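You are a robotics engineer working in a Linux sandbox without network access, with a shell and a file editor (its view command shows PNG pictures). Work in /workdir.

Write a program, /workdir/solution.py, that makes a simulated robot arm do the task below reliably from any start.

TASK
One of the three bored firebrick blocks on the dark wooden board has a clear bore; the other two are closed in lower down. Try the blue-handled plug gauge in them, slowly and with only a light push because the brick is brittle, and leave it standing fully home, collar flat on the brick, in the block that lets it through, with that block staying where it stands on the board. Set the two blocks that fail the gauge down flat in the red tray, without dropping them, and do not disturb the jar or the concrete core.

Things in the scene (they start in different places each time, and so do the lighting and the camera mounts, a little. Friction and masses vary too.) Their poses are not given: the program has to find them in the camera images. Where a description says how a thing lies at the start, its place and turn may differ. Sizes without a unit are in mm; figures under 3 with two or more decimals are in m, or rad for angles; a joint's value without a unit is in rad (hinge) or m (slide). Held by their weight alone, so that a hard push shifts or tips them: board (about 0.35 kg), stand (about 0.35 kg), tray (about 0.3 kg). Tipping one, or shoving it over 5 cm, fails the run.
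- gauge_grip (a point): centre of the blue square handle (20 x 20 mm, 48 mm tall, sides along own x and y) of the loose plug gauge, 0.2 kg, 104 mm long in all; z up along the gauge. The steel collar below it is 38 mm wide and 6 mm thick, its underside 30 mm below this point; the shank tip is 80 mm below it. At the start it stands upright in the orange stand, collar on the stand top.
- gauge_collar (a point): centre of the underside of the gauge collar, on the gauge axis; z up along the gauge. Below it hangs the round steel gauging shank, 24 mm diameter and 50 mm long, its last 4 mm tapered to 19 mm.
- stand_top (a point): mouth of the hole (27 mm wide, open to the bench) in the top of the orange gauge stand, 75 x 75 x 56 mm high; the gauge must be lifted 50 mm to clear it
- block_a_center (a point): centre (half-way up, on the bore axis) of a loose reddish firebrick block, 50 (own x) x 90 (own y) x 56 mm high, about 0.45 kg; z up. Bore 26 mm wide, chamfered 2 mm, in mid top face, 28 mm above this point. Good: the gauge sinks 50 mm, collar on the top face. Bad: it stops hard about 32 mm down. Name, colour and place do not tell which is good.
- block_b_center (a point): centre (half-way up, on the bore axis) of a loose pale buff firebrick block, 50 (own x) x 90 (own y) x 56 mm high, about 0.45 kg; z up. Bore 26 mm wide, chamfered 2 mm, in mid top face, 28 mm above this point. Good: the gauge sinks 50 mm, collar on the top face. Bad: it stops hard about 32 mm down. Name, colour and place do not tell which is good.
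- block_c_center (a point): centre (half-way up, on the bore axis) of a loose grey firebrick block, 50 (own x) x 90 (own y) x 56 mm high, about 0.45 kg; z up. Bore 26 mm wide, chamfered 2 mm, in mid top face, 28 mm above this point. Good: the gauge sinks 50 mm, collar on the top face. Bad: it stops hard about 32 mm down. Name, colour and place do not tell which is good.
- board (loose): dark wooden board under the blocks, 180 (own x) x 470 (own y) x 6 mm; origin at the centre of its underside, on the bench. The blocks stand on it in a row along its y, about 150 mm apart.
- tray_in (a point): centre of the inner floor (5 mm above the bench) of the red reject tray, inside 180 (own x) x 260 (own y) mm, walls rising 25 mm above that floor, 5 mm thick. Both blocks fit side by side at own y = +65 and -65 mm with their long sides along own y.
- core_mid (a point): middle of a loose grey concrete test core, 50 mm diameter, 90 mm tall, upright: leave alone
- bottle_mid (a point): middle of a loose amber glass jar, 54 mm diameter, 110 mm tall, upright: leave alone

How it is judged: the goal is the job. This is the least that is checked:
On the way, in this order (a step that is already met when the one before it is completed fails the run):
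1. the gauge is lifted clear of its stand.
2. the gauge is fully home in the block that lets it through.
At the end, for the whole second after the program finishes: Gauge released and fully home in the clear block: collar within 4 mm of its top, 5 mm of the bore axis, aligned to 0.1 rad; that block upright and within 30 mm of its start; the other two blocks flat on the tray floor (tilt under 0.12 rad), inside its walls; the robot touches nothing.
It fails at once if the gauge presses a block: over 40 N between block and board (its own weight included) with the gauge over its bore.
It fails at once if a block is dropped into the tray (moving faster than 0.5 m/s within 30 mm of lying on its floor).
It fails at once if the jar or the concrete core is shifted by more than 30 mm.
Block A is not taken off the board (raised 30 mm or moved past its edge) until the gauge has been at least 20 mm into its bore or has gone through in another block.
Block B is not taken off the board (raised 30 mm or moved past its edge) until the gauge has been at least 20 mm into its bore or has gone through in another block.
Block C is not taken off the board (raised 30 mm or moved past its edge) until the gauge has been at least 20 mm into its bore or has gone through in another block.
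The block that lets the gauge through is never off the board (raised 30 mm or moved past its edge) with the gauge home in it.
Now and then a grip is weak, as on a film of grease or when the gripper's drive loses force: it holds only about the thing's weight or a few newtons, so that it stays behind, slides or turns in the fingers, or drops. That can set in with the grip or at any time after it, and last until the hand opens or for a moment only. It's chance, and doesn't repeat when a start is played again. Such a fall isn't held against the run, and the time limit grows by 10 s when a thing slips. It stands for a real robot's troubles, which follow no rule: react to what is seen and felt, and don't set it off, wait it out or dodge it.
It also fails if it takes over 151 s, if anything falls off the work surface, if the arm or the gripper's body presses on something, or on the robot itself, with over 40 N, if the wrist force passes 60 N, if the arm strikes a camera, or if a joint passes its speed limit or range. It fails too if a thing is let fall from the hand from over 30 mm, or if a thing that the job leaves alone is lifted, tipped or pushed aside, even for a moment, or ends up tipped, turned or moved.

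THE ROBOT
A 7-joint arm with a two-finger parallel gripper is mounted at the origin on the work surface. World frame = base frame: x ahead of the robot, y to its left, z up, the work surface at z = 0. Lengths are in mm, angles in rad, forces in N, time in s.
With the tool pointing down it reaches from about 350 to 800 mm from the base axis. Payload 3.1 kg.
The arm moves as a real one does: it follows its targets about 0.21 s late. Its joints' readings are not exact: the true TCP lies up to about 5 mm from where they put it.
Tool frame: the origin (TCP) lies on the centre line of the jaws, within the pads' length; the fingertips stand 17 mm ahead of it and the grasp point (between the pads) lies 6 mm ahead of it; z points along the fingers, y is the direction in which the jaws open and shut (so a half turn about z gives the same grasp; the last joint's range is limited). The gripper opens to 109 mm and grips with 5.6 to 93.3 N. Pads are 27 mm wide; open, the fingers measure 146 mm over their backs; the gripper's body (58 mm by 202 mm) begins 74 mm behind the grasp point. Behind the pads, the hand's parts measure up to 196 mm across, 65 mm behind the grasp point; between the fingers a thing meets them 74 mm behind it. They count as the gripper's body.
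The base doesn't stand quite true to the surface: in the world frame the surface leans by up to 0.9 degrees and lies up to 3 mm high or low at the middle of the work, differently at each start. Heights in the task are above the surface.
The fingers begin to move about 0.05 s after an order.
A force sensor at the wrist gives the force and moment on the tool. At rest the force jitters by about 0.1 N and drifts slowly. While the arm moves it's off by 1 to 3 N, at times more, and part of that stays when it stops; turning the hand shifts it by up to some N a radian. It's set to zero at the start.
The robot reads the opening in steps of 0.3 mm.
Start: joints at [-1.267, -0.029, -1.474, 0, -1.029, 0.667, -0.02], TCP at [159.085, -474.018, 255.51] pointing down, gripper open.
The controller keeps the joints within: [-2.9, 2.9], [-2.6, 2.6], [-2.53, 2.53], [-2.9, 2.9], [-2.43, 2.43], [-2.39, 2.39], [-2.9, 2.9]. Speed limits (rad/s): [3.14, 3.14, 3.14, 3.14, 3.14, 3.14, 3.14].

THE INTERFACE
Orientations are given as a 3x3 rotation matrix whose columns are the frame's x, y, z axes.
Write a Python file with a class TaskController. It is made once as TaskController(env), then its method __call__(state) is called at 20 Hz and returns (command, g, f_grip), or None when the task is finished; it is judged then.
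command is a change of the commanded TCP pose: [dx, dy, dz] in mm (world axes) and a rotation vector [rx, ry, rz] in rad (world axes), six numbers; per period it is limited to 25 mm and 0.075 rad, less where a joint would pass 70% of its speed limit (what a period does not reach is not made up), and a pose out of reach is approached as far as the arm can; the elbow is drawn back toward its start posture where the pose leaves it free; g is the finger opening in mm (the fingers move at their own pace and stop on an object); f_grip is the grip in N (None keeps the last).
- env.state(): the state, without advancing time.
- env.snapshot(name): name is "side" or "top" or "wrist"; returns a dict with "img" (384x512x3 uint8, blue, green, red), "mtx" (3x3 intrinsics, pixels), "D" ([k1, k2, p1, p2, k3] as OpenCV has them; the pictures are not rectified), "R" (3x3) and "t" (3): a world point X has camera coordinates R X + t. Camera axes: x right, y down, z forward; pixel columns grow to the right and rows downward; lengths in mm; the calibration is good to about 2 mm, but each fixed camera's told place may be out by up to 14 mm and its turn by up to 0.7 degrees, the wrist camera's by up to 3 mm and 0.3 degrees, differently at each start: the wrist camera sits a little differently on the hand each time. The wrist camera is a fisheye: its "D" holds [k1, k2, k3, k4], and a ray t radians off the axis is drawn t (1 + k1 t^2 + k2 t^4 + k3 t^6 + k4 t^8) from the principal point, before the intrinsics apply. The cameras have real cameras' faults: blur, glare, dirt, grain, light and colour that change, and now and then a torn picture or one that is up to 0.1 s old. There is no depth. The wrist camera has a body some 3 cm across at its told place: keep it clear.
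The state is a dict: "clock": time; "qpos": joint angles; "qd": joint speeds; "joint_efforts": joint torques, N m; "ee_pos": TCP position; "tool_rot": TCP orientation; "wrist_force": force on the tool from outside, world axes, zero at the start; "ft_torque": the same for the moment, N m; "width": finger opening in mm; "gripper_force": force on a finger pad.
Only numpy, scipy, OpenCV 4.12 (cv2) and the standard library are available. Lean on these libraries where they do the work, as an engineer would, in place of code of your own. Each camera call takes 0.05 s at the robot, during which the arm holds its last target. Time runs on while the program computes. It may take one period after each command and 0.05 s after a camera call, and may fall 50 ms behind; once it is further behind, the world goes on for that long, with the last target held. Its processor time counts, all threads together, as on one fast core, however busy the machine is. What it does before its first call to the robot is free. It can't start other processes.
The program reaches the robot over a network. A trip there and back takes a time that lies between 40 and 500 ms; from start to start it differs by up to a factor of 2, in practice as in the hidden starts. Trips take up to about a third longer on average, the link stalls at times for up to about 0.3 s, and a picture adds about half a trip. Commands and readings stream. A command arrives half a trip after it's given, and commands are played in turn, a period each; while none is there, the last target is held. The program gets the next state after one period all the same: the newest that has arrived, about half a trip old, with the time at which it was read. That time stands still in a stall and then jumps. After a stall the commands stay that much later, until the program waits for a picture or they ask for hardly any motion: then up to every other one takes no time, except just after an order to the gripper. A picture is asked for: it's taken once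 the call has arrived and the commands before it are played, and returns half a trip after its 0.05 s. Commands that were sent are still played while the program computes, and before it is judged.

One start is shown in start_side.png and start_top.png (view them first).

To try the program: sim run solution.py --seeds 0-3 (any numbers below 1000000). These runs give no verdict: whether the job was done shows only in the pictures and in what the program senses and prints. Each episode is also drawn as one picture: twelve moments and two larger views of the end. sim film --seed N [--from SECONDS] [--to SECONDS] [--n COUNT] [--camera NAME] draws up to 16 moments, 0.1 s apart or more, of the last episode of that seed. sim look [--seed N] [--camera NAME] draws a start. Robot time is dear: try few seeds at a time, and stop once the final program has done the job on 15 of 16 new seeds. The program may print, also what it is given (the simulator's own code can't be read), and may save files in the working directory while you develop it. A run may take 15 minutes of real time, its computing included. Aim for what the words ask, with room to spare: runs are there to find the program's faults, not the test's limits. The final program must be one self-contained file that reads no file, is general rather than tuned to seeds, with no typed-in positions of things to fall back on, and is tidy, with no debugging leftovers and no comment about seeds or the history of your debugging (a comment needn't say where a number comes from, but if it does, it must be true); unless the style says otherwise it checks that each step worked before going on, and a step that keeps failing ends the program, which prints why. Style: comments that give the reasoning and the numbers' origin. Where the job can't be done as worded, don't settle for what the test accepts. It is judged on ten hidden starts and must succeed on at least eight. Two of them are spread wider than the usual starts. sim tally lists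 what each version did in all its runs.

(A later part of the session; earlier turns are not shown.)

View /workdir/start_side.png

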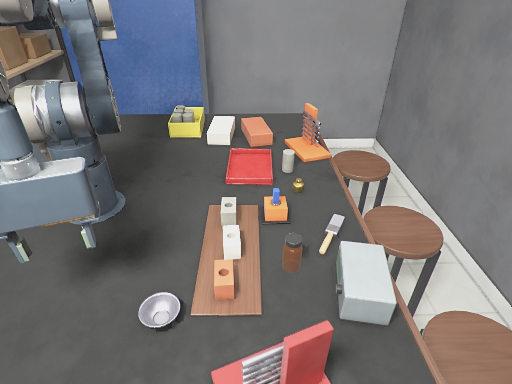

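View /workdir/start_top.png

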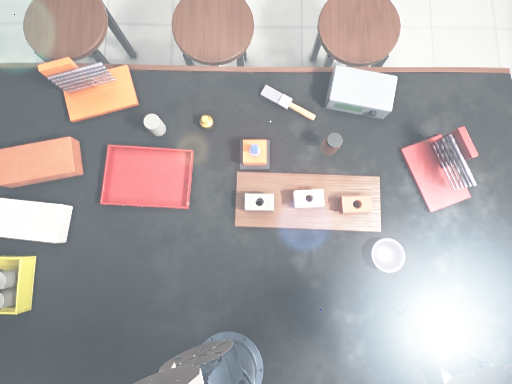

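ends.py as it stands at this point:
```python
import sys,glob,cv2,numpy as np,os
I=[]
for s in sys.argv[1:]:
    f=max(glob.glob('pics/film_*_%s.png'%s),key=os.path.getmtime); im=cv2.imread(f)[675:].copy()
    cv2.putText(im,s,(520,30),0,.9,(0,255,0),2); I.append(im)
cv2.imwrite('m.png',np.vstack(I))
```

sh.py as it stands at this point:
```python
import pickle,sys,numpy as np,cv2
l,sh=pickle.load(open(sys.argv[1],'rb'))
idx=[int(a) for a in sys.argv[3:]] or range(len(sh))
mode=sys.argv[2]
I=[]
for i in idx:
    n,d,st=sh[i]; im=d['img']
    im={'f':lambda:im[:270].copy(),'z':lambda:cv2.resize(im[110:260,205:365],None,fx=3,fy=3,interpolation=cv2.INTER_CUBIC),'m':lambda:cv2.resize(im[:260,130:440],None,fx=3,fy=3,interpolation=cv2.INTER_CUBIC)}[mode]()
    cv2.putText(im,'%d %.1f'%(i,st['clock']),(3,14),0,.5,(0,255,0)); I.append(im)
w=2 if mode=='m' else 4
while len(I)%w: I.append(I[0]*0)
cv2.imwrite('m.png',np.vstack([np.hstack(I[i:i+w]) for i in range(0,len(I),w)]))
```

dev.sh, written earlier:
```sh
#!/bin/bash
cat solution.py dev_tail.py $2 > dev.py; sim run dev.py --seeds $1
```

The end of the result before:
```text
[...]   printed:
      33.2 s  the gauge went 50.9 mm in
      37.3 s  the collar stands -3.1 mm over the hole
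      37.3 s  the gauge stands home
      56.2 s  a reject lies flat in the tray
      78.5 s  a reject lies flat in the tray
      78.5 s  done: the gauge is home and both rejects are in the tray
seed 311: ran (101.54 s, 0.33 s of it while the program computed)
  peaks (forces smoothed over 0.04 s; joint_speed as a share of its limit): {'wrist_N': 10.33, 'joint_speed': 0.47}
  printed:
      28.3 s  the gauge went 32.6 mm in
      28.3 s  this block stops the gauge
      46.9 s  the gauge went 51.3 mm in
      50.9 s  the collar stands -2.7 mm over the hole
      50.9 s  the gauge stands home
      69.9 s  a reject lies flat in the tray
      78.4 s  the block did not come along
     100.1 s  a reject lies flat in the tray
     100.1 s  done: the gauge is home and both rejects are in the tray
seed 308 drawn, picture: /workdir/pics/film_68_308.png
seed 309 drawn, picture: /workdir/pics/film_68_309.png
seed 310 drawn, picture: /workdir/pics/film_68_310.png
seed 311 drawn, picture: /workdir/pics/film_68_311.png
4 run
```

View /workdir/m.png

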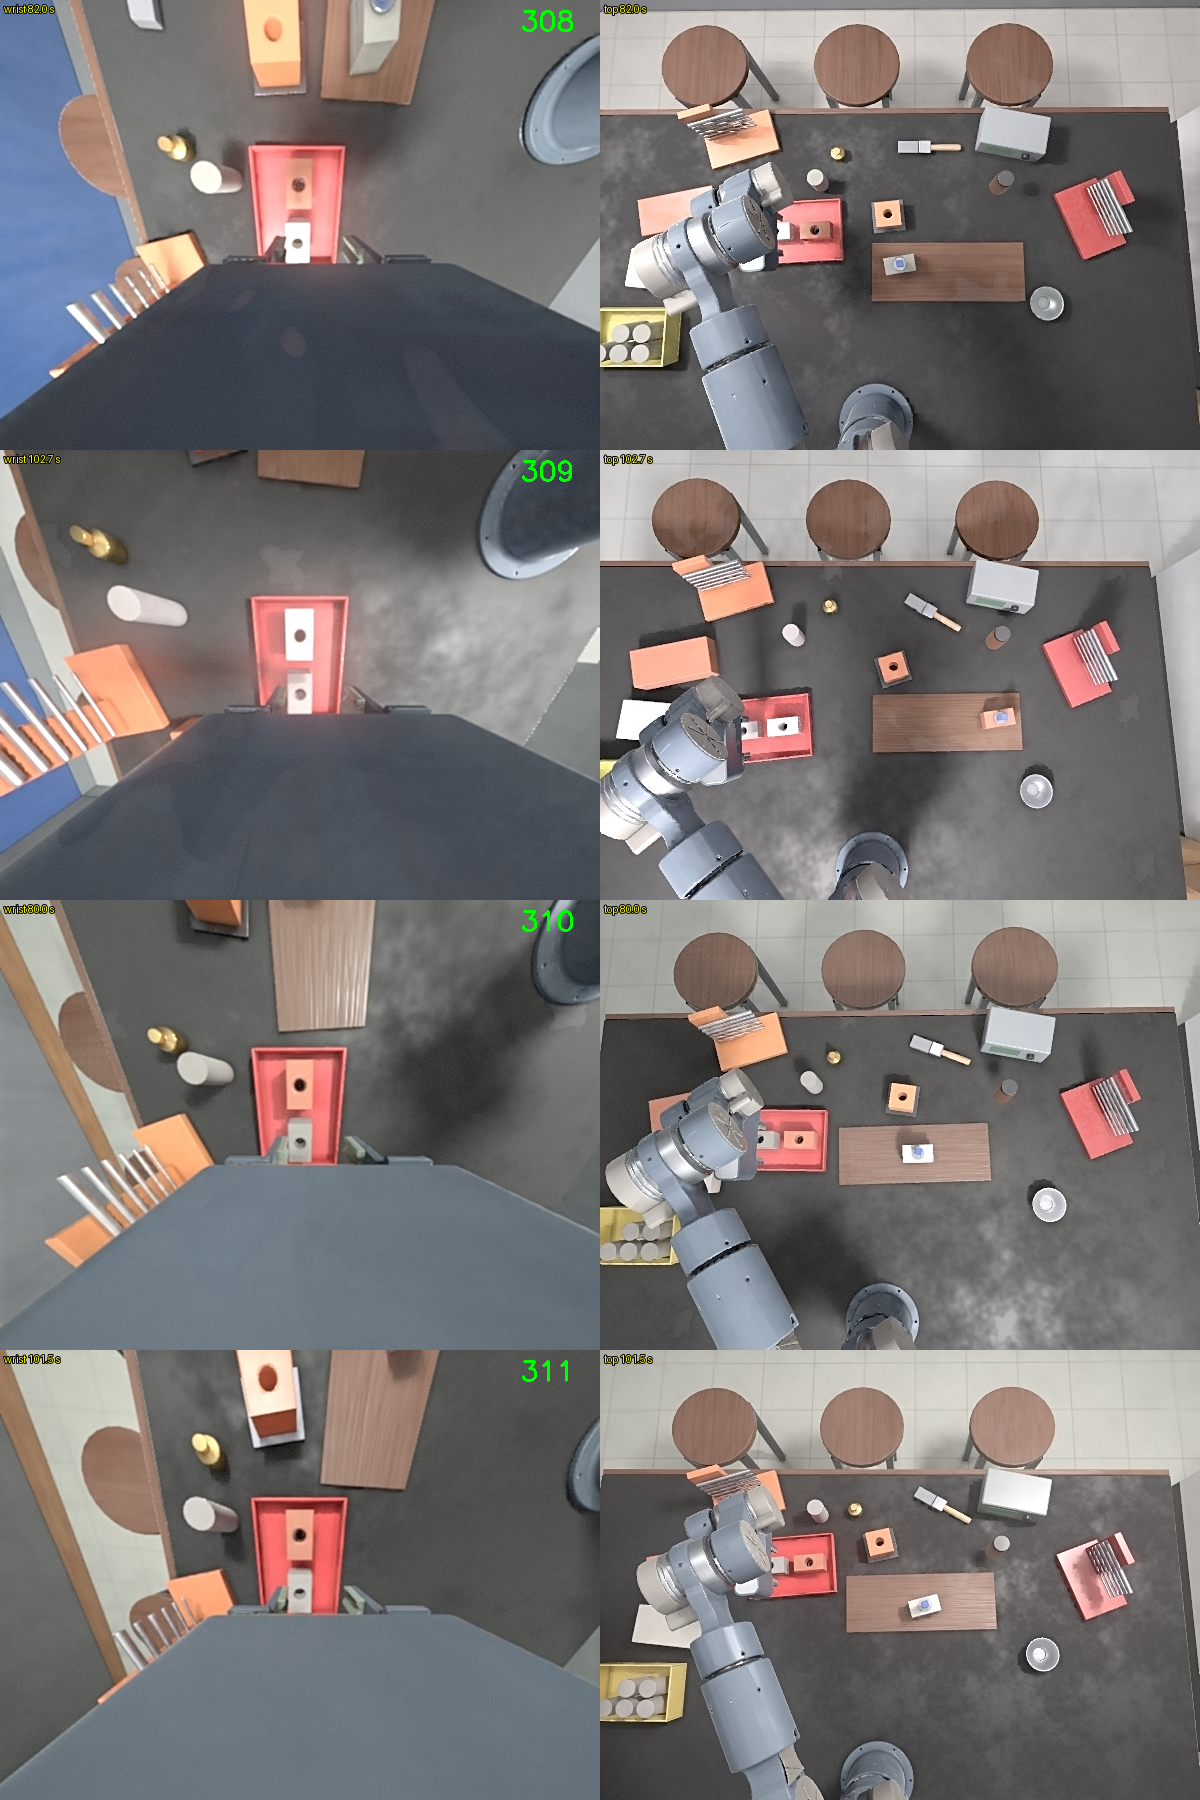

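```bash
cd /workdir && sim run solution.py --seeds 312-315; python3 ends.py 312 313 314 315; md5sum solution.py; sim tally | tail -25
```

View /workdir/m.png

```text
seed 312: ran (106.07 s, 0.42 s of it while the program computed)
  peaks (forces smoothed over 0.04 s; joint_speed as a share of its limit): {'wrist_N': 13.91, 'joint_speed': 0.47}
  printed:
      33.3 s  the gauge went 32.6 mm in
      33.3 s  this block stops the gauge
      54.9 s  the gauge went 49.7 mm in
      59.3 s  the collar stands -0.8 mm over the hole
      59.3 s  the gauge stands home
      80.2 s  a reject lies flat in the tray
     104.5 s  a reject lies flat in the tray
     104.5 s  done: the gauge is home and both rejects are in the tray
seed 313: ran (91.51 s, 0.38 s of it while the program computed)
  peaks (forces smoothed over 0.04 s; joint_speed as a share of its limit): {'wrist_N': 12.79, 'joint_speed': 0.46}
  printed:
      28.0 s  the gauge went 31.8 mm in
      28.0 s  this block stops the gauge
      45.8 s  the gauge went 49.9 mm in
      49.9 s  the collar stands -2.8 mm over the hole
      49.9 s  the gauge stands home
      68.3 s  a reject lies flat in the tray
      90.0 s  a reject lies flat in the tray
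      90.0 s  done: the gauge is home and both rejects are in the tray
seed 314: ran (74.73 s, 0.79 s of it while the program computed)
  peaks (forces smoothed over 0.04 s; joint_speed as a share of its limit): {'wrist_N': 9.83, 'joint_speed': 0.46}
  printed:
      38.1 s  the gauge went 32.1 mm in
      38.1 s  this block stops the gauge
      60.5 s  the gauge went 50.1 mm in
      65.2 s  the collar stands 0.8 mm over the hole
      65.2 s  the gauge stands home
      73.1 s  giving up: cannot see the block standing upright
seed 315: ran (79.45 s, 0.38 s of it while the program computed)
  peaks (forces smoothed over 0.04 s; joint_speed as a share of its limit): {'wrist_N': 12.14, 'joint_speed': 0.46}
  printed:
      33.8 s  the gauge went 50.3 mm in
      37.8 s  the collar stands 0.6 mm over the hole
      37.8 s  the gauge stands home
      56.1 s  a reject lies flat in the tray
      78.0 s  a reject lies flat in the tray
      78.0 s  done: the gauge is home and both rejects are in the tray
seed 312 drawn, picture: /workdir/pics/film_72_312.png
seed 313 drawn, picture: /workdir/pics/film_72_313.png
seed 314 drawn, picture: /workdir/pics/film_72_314.png
seed 315 drawn, picture: /workdir/pics/film_72_315.png
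4 run
13b9eae9bb138e4c51515aa10f8db5a5  solution.py
versions 1-7: 20 runs
version 8, dev.py: 2 runs, on seeds 23-24; peak wrist force 5 N, highest fall 62 mm, largest shift of a thing to be left alone 0 mm
version 9, dev.py: 2 runs, on seeds 24-25; peak wrist force 7 N, highest fall 36 mm, largest shift of a thing to be left alone 0 mm
version 10, dev.py: 2 runs, on seeds 24-25; peak wrist force 37 N, highest fall 48 mm, largest shift of a thing to be left alone 3 mm
version 11, dev.py: 1 runs, on seeds 27; peak wrist force 14 N, highest fall 0 mm, largest shift of a thing to be left alone 593 mm
version 12, dev.py: 1 runs, on seeds 26; peak wrist force 12 N, highest fall 51 mm, largest shift of a thing to be left alone 496 mm
version 13, dev.py: 1 runs, on seeds 28; peak wrist force 12 N, highest fall 72 mm, largest shift of a thing to be left alone 596 mm
version 14, dev.py: 3 runs, on seeds 29-31; peak wrist force 6 N, highest fall 33 mm, largest shift of a thing to be left alone 359 mm
version 15, solution.py: 8 runs, on seeds 100-107; peak wrist force 19 N, highest fall 0 mm, largest shift of a thing to be left alone 577 mm
version 16, dev.py: 1 runs, on seeds 105; peak wrist force 14 N, highest fall 0 mm, largest shift of a thing to be left alone 610 mm
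version 17, dev.py: 2 runs, on seeds 105-106; peak wrist force 19 N, highest fall 0 mm, largest shift of a thing to be left alone 610 mm
version 18, solution.py: 12 runs, on seeds 200-211; peak wrist force 14 N, highest fall 1 mm, largest shift of a thing to be left alone 562 mm
version 19, solution.py as it stands: 17 runs, on seeds 105,300-315; peak wrist force 15 N, highest fall 0 mm, largest shift of a thing to be left alone 610 mm
```

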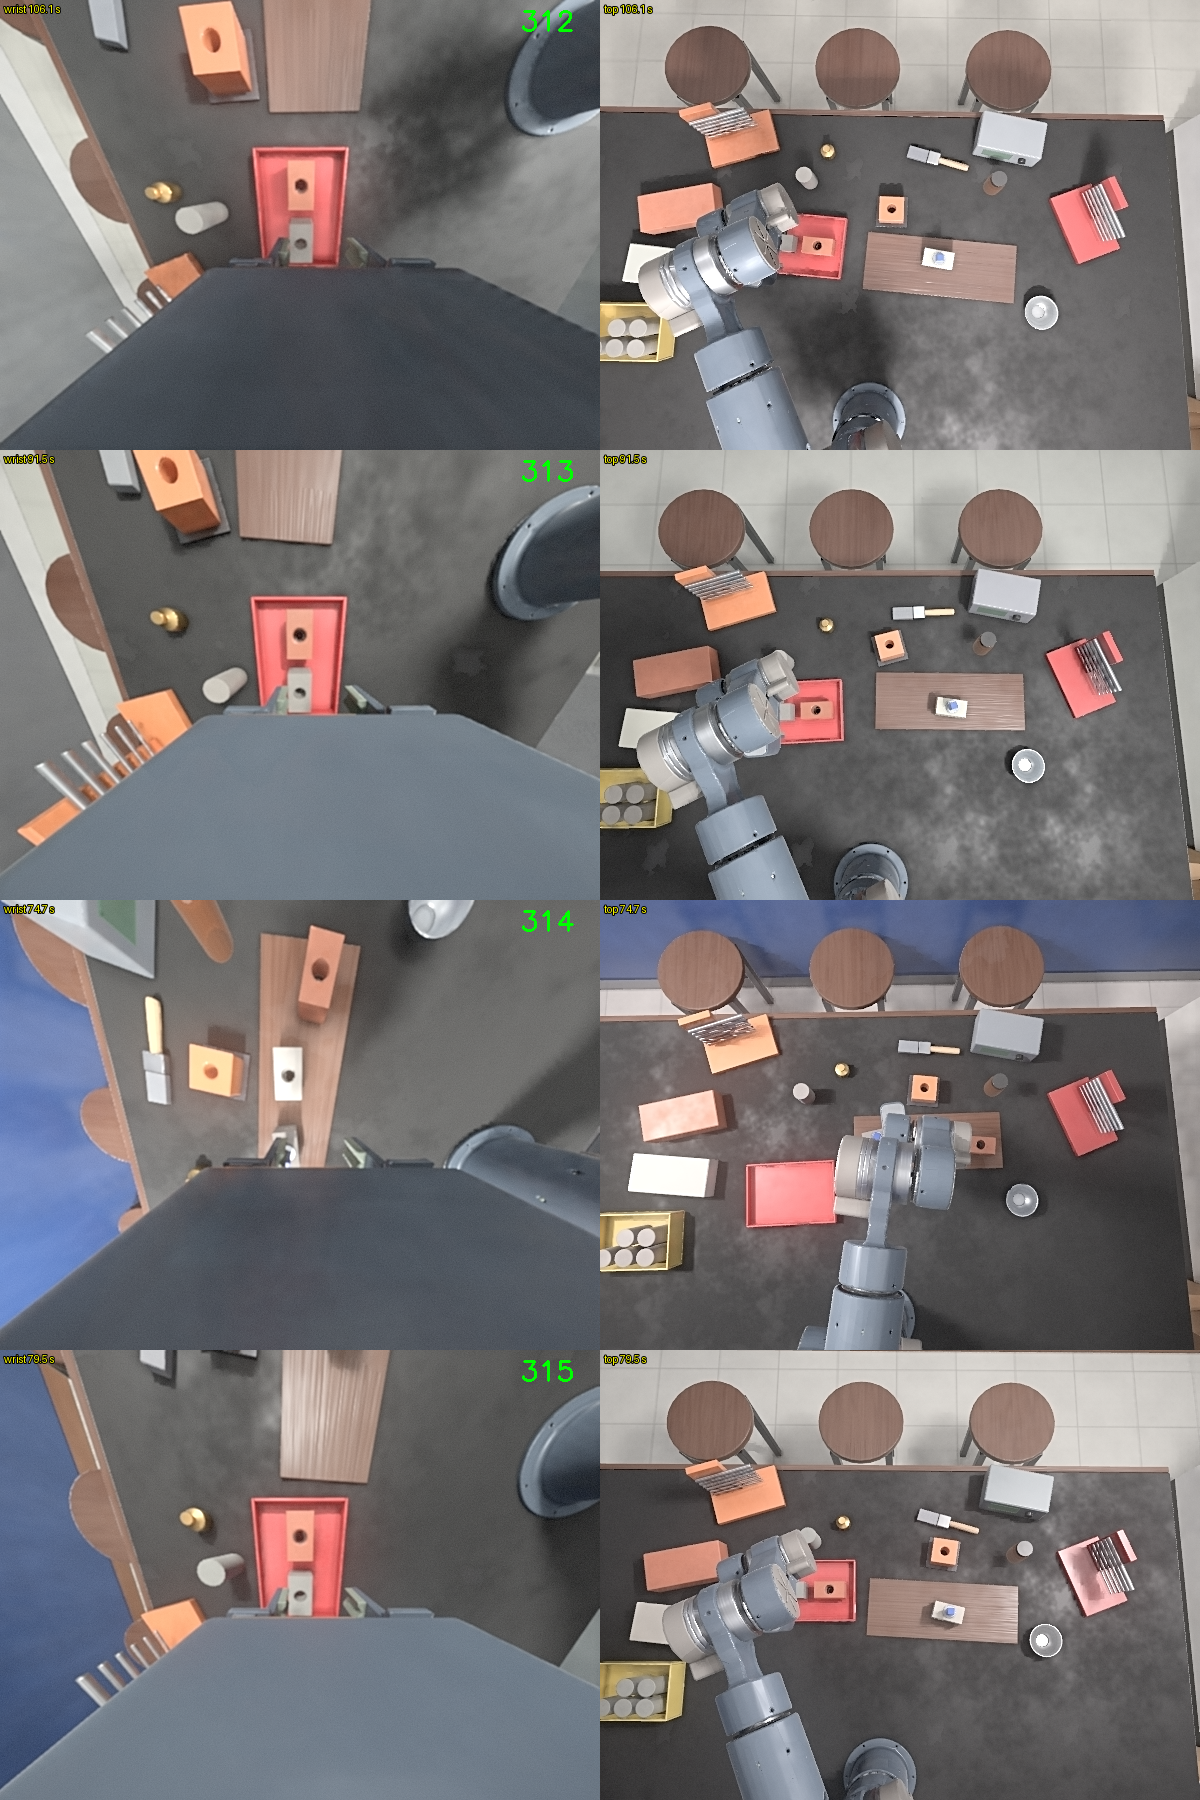

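```bash
cd /workdir && sim tally --help 2>&1 | head -20; python3 - <<'E'
import pickle,glob,numpy as np
# travel of each carried block, from the logged hand positions
for n in ('208367','210492','212058','212695','212717','212875','219744','222774'):
    l,sh=pickle.load(open(glob.glob('d/run_*%s.pkl'%n)[0],'rb'))
    out=[];p0=None
    for st,p in l:
        h=abs(st['width']-50)<2 and st['gripper_force']>15
        if h and p0 is None: p0=np.array(st['ee_pos']);m=0
        if h: m=max(m,np.linalg.norm(st['ee_pos']-p0))
        if not h and p0 is not None:
            if m>30: out.append((p0[:2].round().tolist(),round(m)))
            p0=None
    print(n,out)
E
./dev.sh 314
```

```text
usage: sim tally [-h] [program]

positional arguments:
  program

options:
  -h, --help  show this help message and exit
208367 [([505.0, -68.0], 420), ([502.0, -369.0], 594)]
210492 [([499.0, -2.0], 333), ([506.0, -301.0], 498)]
212058 [([434.0, -216.0], 572), ([442.0, -371.0], 598)]
212695 [([452.0, -147.0], 138)]
212717 [([510.0, -105.0], 317)]
212875 [([445.0, -227.0], 145)]
219744 [([462.0, -67.0], 440), ([475.0, -368.0], 614)]
222774 [([471.0, 66.0], 343), ([472.0, -233.0], 518)]
seed 314: ran (74.38 s, 0.97 s of it while the program computed)
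  peaks (forces smoothed over 0.04 s; joint_speed as a share of its limit): {'wrist_N': 11.2, 'joint_speed': 0.46}
  printed:
      38.2 s  the gauge went 32.2 mm in
      38.2 s  this block stops the gauge
      60.3 s  the gauge went 49.8 mm in
      64.9 s  the collar stands 2.9 mm over the hole
      64.9 s  the gauge stands home
      72.7 s  giving up: cannot see the block standing upright
    d/run_17992239260.pkl
seed 314 drawn, picture: /workdir/pics/film_73_314.png
1 run
```

```bash
cd /workdir && cat > off6.py <<'E'
import pickle,numpy as np,cv2
np.set_printoptions(precision=1,suppress=True,linewidth=200)
exec(open('solution.py').read())
l,sh=pickle.load(open('d/run_17992239260.pkl','rb'))
for i,(n,d,st) in enumerate(sh): print(i,n,'%.1f'%st['clock'],st['ee_pos'])
for i in (2,3,4):
    v=View(sh[i][1],sh[i][0]=='wrist'); th=find_things(v)
    print(i,{k:(None if not t else [b.pos for b in t] if k=='blocks' else t.pos) for k,t in th.items()})
for i in range(len(sh)-4,len(sh)):
    v=View(sh[i][1],True); c=at_height(v.centre,62)
    for sc,p,y in Plan(v,c,220,2.).search(BLOCK_WITH_BORE,np.pi,4):
        t=Thing(BLOCK_FACE,p,y); print(i,round(sc,2),p,refine(v,t),t.pos)
E
python3 off6.py; python3 sh.py d/run_17992239260.pkl f
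```

View /workdir/m.png

```text
0 wrist 0.6 [ 157.7 -467.1  245.5]
1 top 1.4 [ 157.7 -467.1  245.5]
2 wrist 4.7 [499.8 -50.3 350. ]
3 wrist 8.4 [289.7 240.3 280. ]
4 wrist 12.7 [ 640.1 -208.3  150. ]
5 wrist 17.0 [692.4 -60.8 149.9]
6 wrist 20.6 [ 693.3 -149.5   98.6]
7 wrist 23.1 [ 692.8 -149.4  182.2]
8 wrist 25.5 [553.9 -84.  182.2]
9 wrist 27.8 [ 548.3 -158.2  159.6]
10 wrist 38.2 [ 548.4 -158.4  121.3]
11 wrist 40.5 [ 548.  -158.2  181.5]
12 wrist 43.0 [543.8  68.4 181.6]
13 wrist 45.2 [537.3  -2.3 159.7]
14 wrist 60.3 [537.2  -2.3 103.8]
15 wrist 62.8 [536.1  -1.6 168.3]
16 wrist 64.9 [535.5  84.  168.4]
17 wrist 67.7 [514.1 -78.4 161. ]
18 wrist 69.1 [514.  -78.5 161. ]
19 wrist 70.9 [531.5 -56.2 161. ]
20 wrist 72.7 [491.9 -61.1 161. ]
2 {'blocks': [array([ 515., -310.,   62.]), array([ 550., -150.,   62.]), array([540. ,   2.5,  62. ])], 'stand': array([ 695. , -142.5,   56. ]), 'tray': None}
3 {'blocks': [array([ 515. , -307.5,   62. ]), array([ 550., -150.,   62.]), array([537.5,   2.5,  62. ])], 'stand': None, 'tray': array([376., 268.,  30.])}
4 {'blocks': None, 'stand': array([ 695. , -147.5,   56. ]), 'tray': None}
17 0.54 [ 549.4 -158.7   62. ] True [ 549.3 -159.2   64.2]
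17 0.42 [ 689.4 -148.7   62. ] False [ 689.4 -148.7   62. ]
17 0.36 [533.4  -2.7  62. ] False [533.4  -2.7  62. ]
17 0.33 [411.4 -14.7  62. ] False [411.4 -14.7  62. ]
18 0.46 [ 549.1 -159.5   62. ] False [ 549.1 -159.5   62. ]
18 0.41 [ 689.1 -149.5   62. ] False [ 689.1 -149.5   62. ]
18 0.36 [533.1  -3.5  62. ] False [533.1  -3.5  62. ]
18 0.31 [481.1 -39.5  62. ] False [481.1 -39.5  62. ]
19 0.49 [536.4   2.5  62. ] False [536.4   2.5  62. ]
19 0.42 [ 690.4 -147.5   62. ] False [ 690.4 -147.5   62. ]
19 0.39 [ 548.4 -159.5   62. ] False [ 548.4 -159.5   62. ]
19 0.35 [484.4 -21.5  62. ] False [484.4 -21.5  62. ]
20 0.41 [ 689.2 -148.    62. ] False [ 689.2 -148.    62. ]
20 0.33 [535.2  -6.   62. ] False [535.2  -6.   62. ]
20 0.3 [479.2 -12.   62. ] False [479.2 -12.   62. ]
20 0.28 [611.2 -26.   62. ] False [611.2 -26.   62. ]
```

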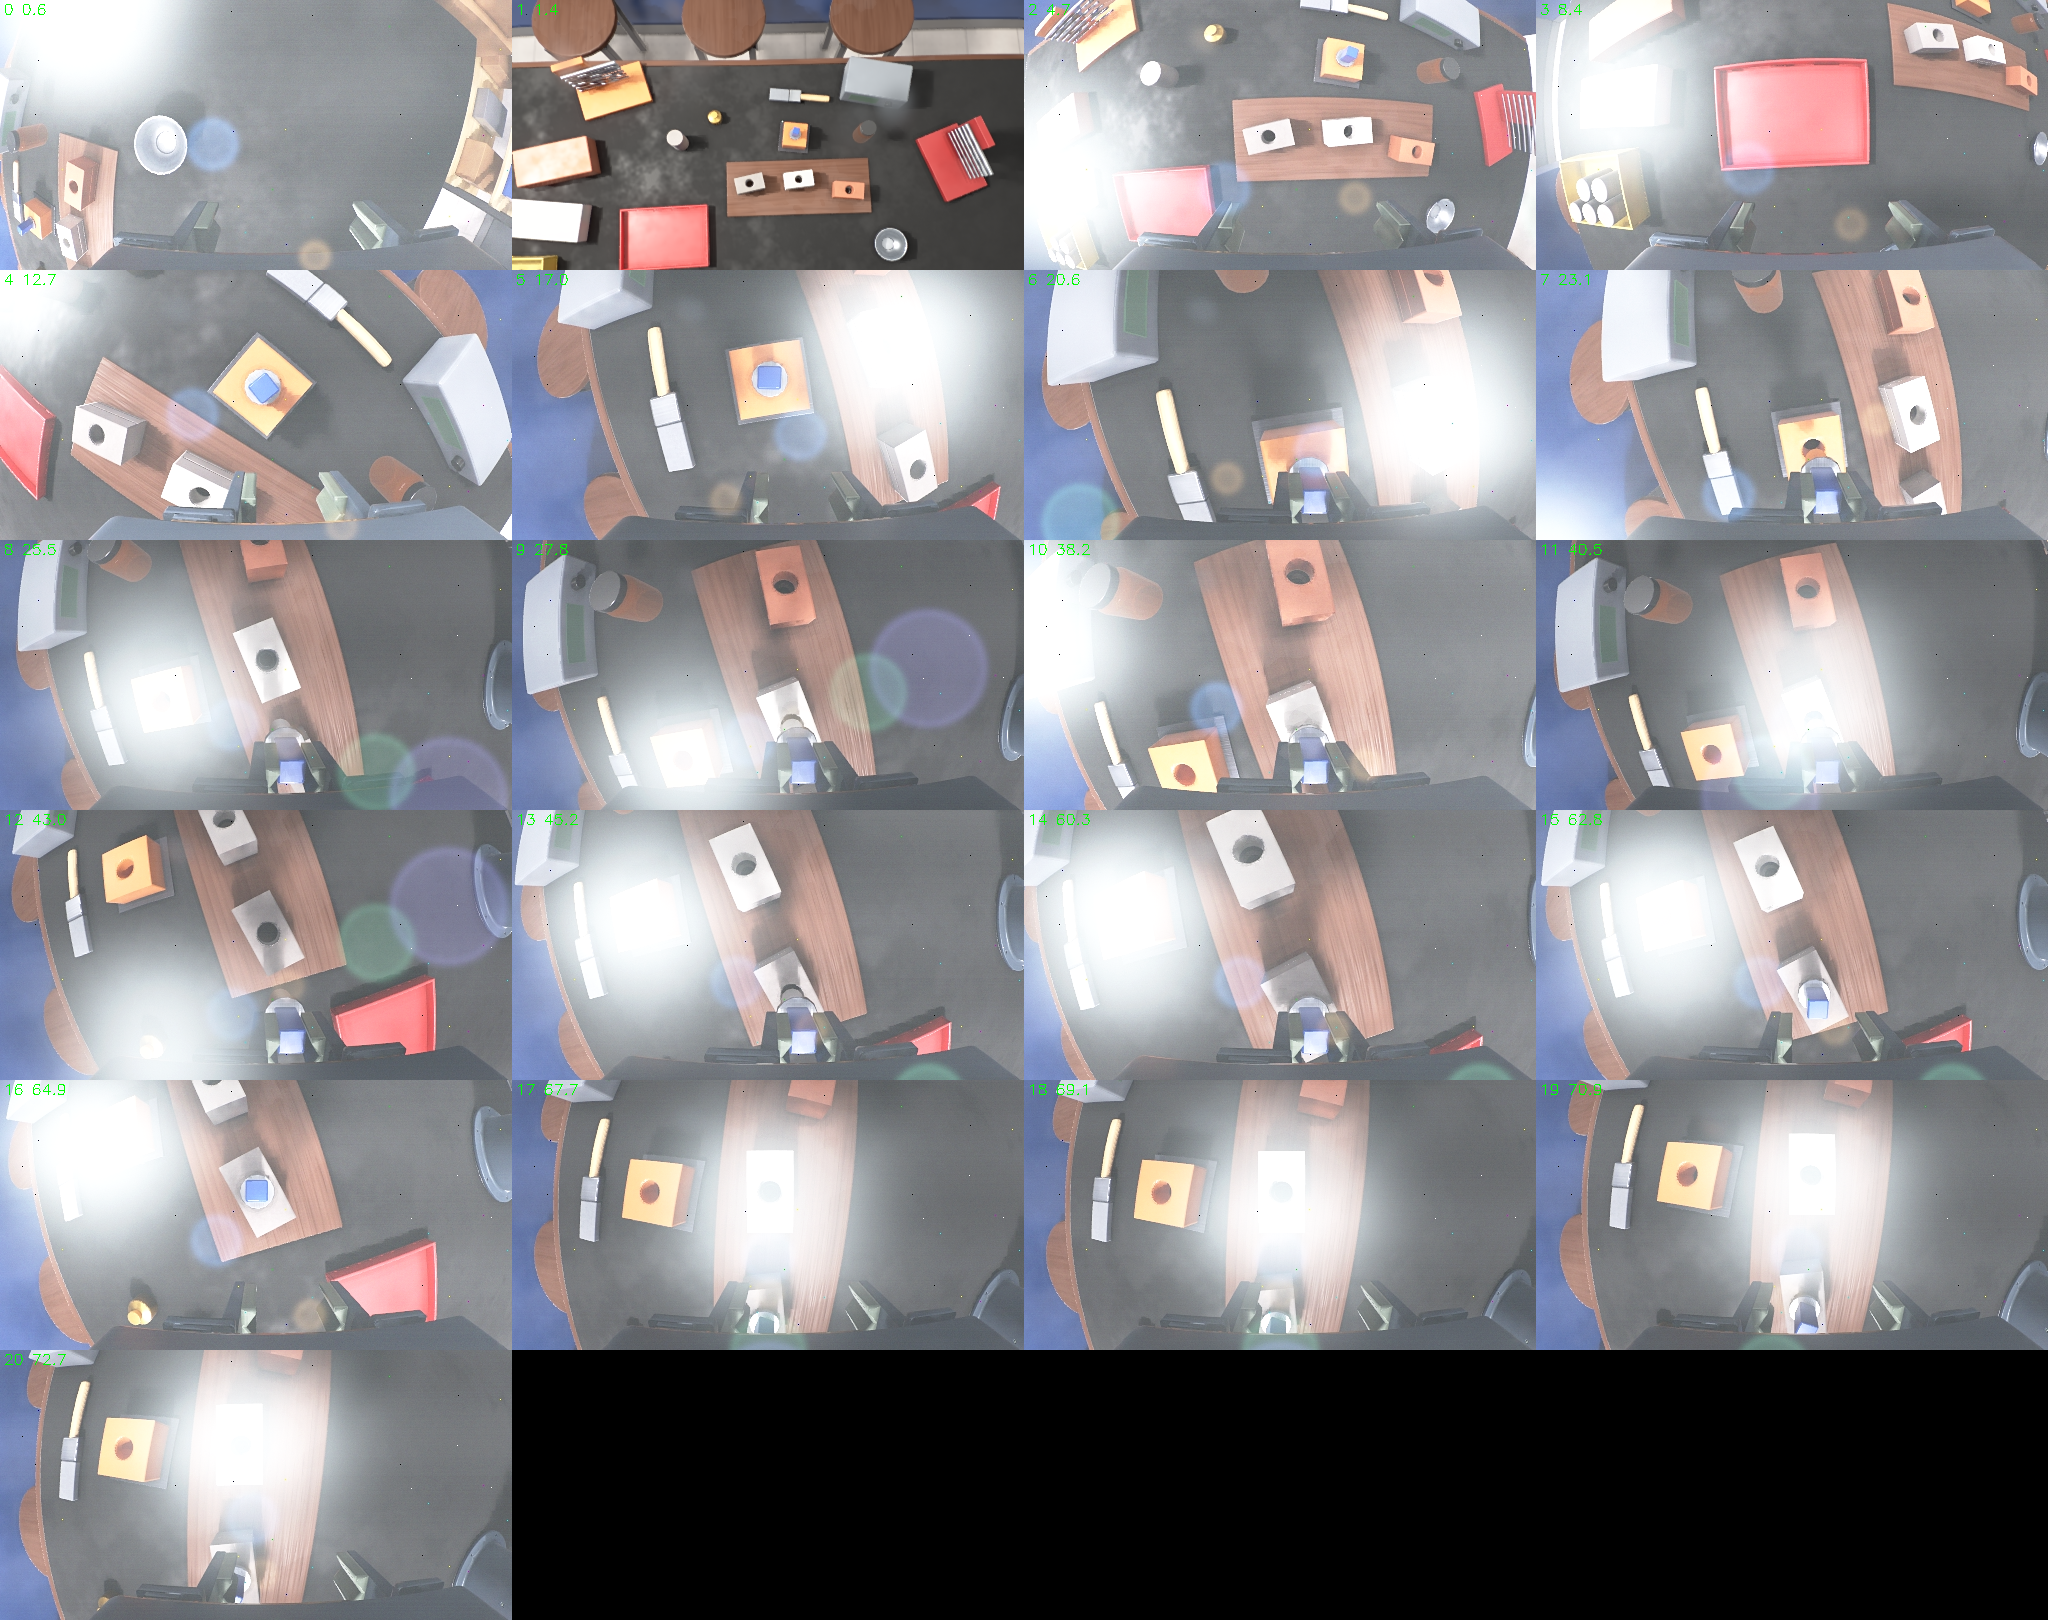

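```bash
cd /workdir && for s in $(seq 300 315); do sim look --seed $s --camera top | grep -o '/workdir/[^ ]*png' | head -1 | xargs -I{} cp {} looks/f_$s.png; done; python3 - <<'E'
import cv2,glob,numpy as np,os
T=[]
for s in range(300,316):
    a=cv2.imread('looks/f_%d.png'%s); f=sorted(glob.glob('pics/film_*_%d.png'%s))[0]; b=cv2.imread(f)[675:,600:]
    if s==300: print(a.shape,b.shape)
    a=cv2.resize(a,(600,450),interpolation=cv2.INTER_AREA)
    g=[cv2.equalizeHist(cv2.cvtColor(x[110:360,130:530],cv2.COLOR_BGR2GRAY))*.3+.7*cv2.cvtColor(x[110:360,130:530],cv2.COLOR_BGR2GRAY) for x in (a,b)]
    im=np.dstack([g[1],g[1],g[0]]).astype(np.uint8); im=cv2.resize(im,None,fx=1.25,fy=1.25); cv2.putText(im,str(s),(450,300),0,.6,(0,255,0),2); T.append(im)
cv2.imwrite('m.png',np.vstack([np.hstack(T[i:i+4]) for i in range(0,16,4)]))
E
md5sum solution.py; grep -n 'open(\|import ' solution.py
```

View /workdir/m.png

```text
(384, 512, 3) (450, 600, 3)
13b9eae9bb138e4c51515aa10f8db5a5  solution.py
13:import copy
14:import itertools
16:import cv2
17:import numpy as np
18:from scipy import fft, ndimage
```

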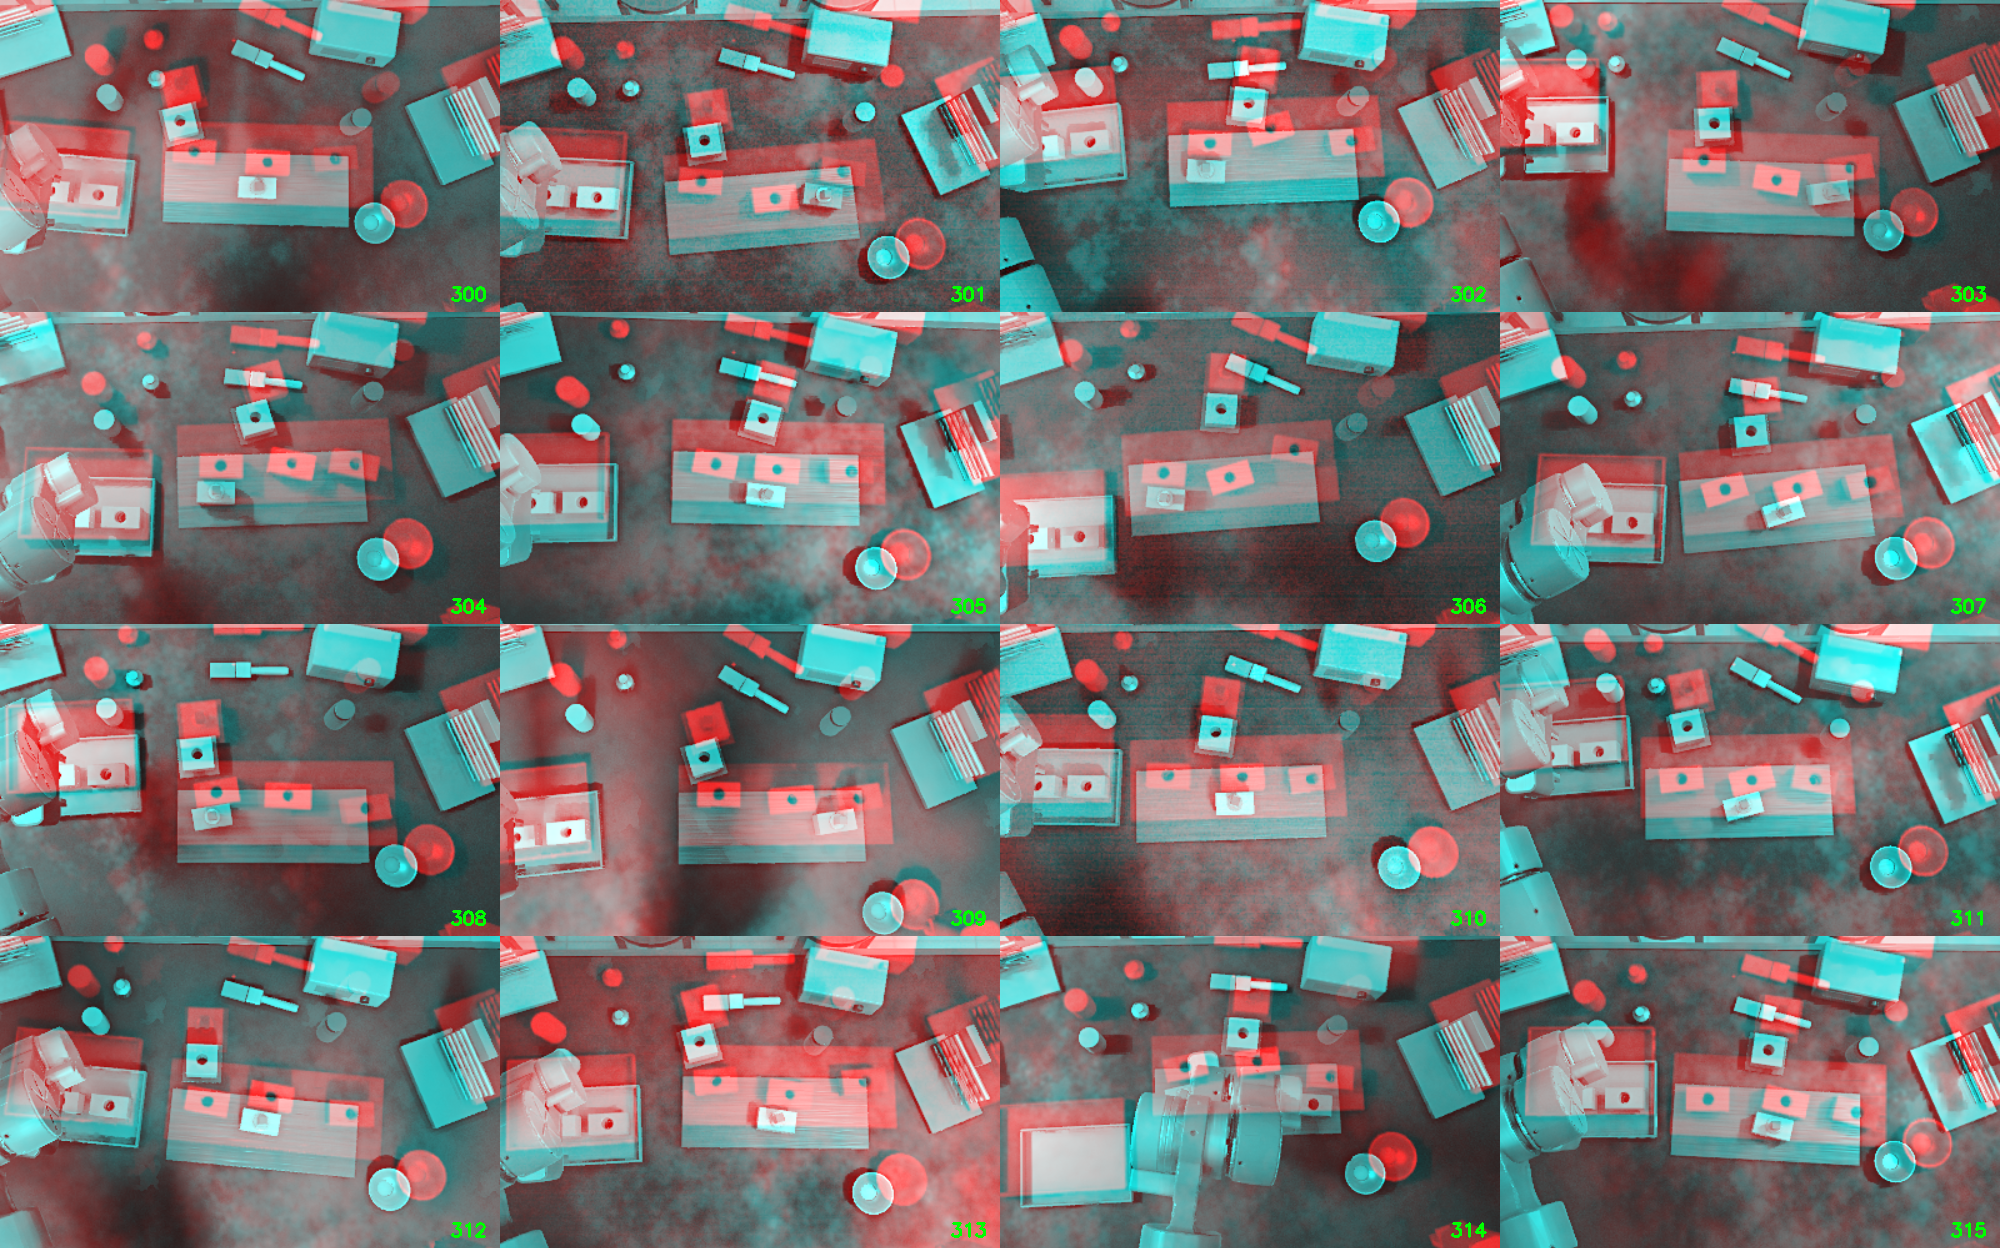

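```bash
cd /workdir && for s in $(seq 300 315); do p=$(sim film --seed $s --from 0 --to 0.2 --n 1 --camera top | grep -o '/workdir/[^ ]*png' | head -1); cp $p looks/f_$s.png; done; python3 - <<'E'
import cv2,glob,numpy as np,os
T=[]
for s in range(300,316):
    a=cv2.imread('looks/f_%d.png'%s); f=sorted(glob.glob('pics/film_*_%d.png'%s))[-1]; b=cv2.imread(f)[675:,600:]
    if s==300: print(a.shape,b.shape)
    h=a.shape[0]; a=a[:,:h*4//3]
    a=cv2.resize(a,(600,450),interpolation=cv2.INTER_CUBIC)
    g=[cv2.cvtColor(x[110:360,130:530],cv2.COLOR_BGR2GRAY) for x in (a,b)]
    im=np.dstack([g[1],g[1],g[0]]); im=cv2.resize(im,None,fx=1.25,fy=1.25); cv2.putText(im,str(s),(450,300),0,.6,(0,255,0),2); T.append(im)
cv2.imwrite('m.png',np.vstack([np.hstack(T[i:i+4]) for i in range(0,16,4)]))
E
```

View /workdir/m.png

```text
(450, 1200, 3) (450, 600, 3)
```

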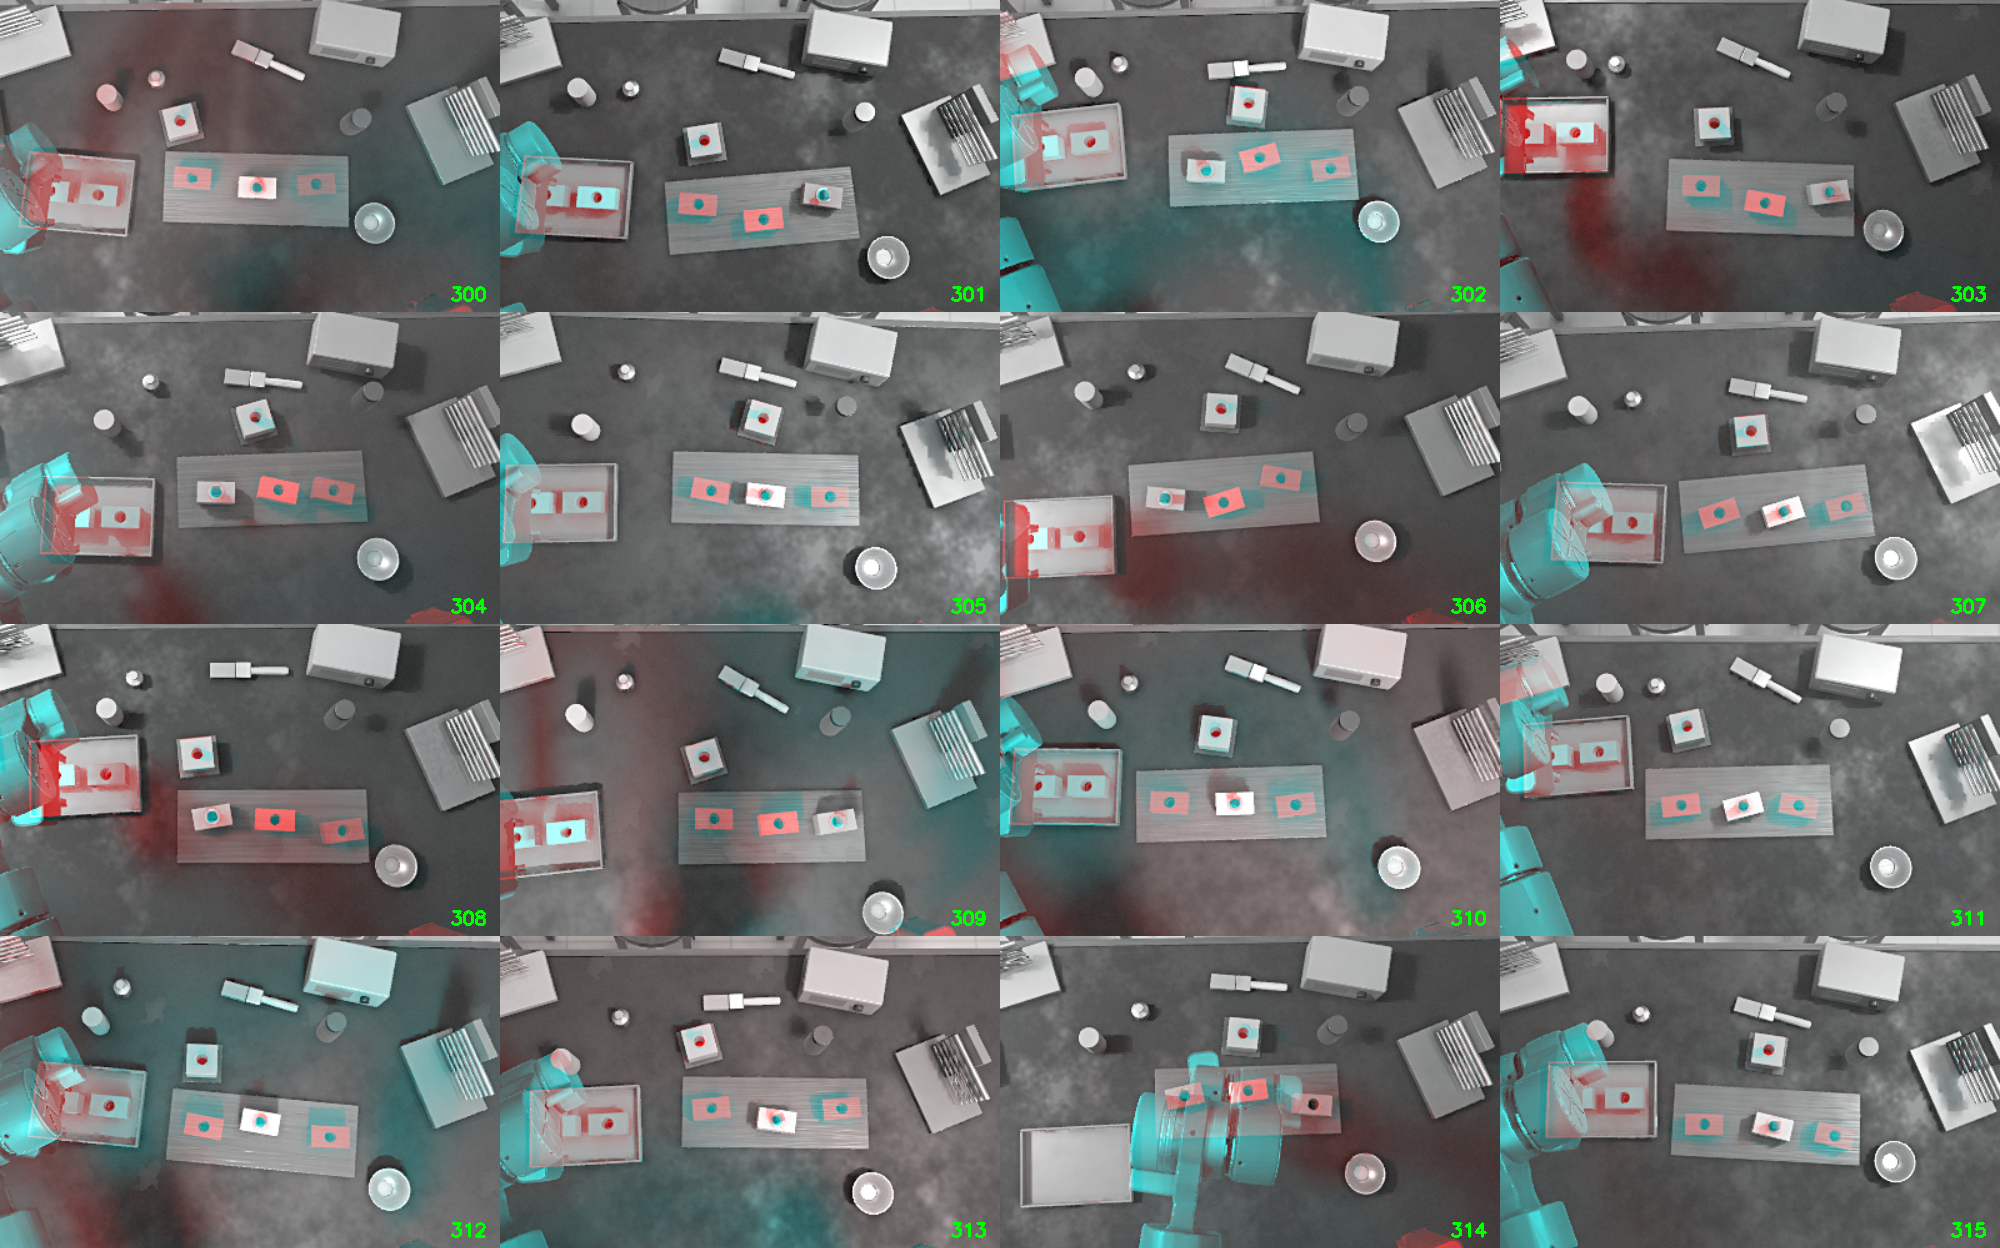

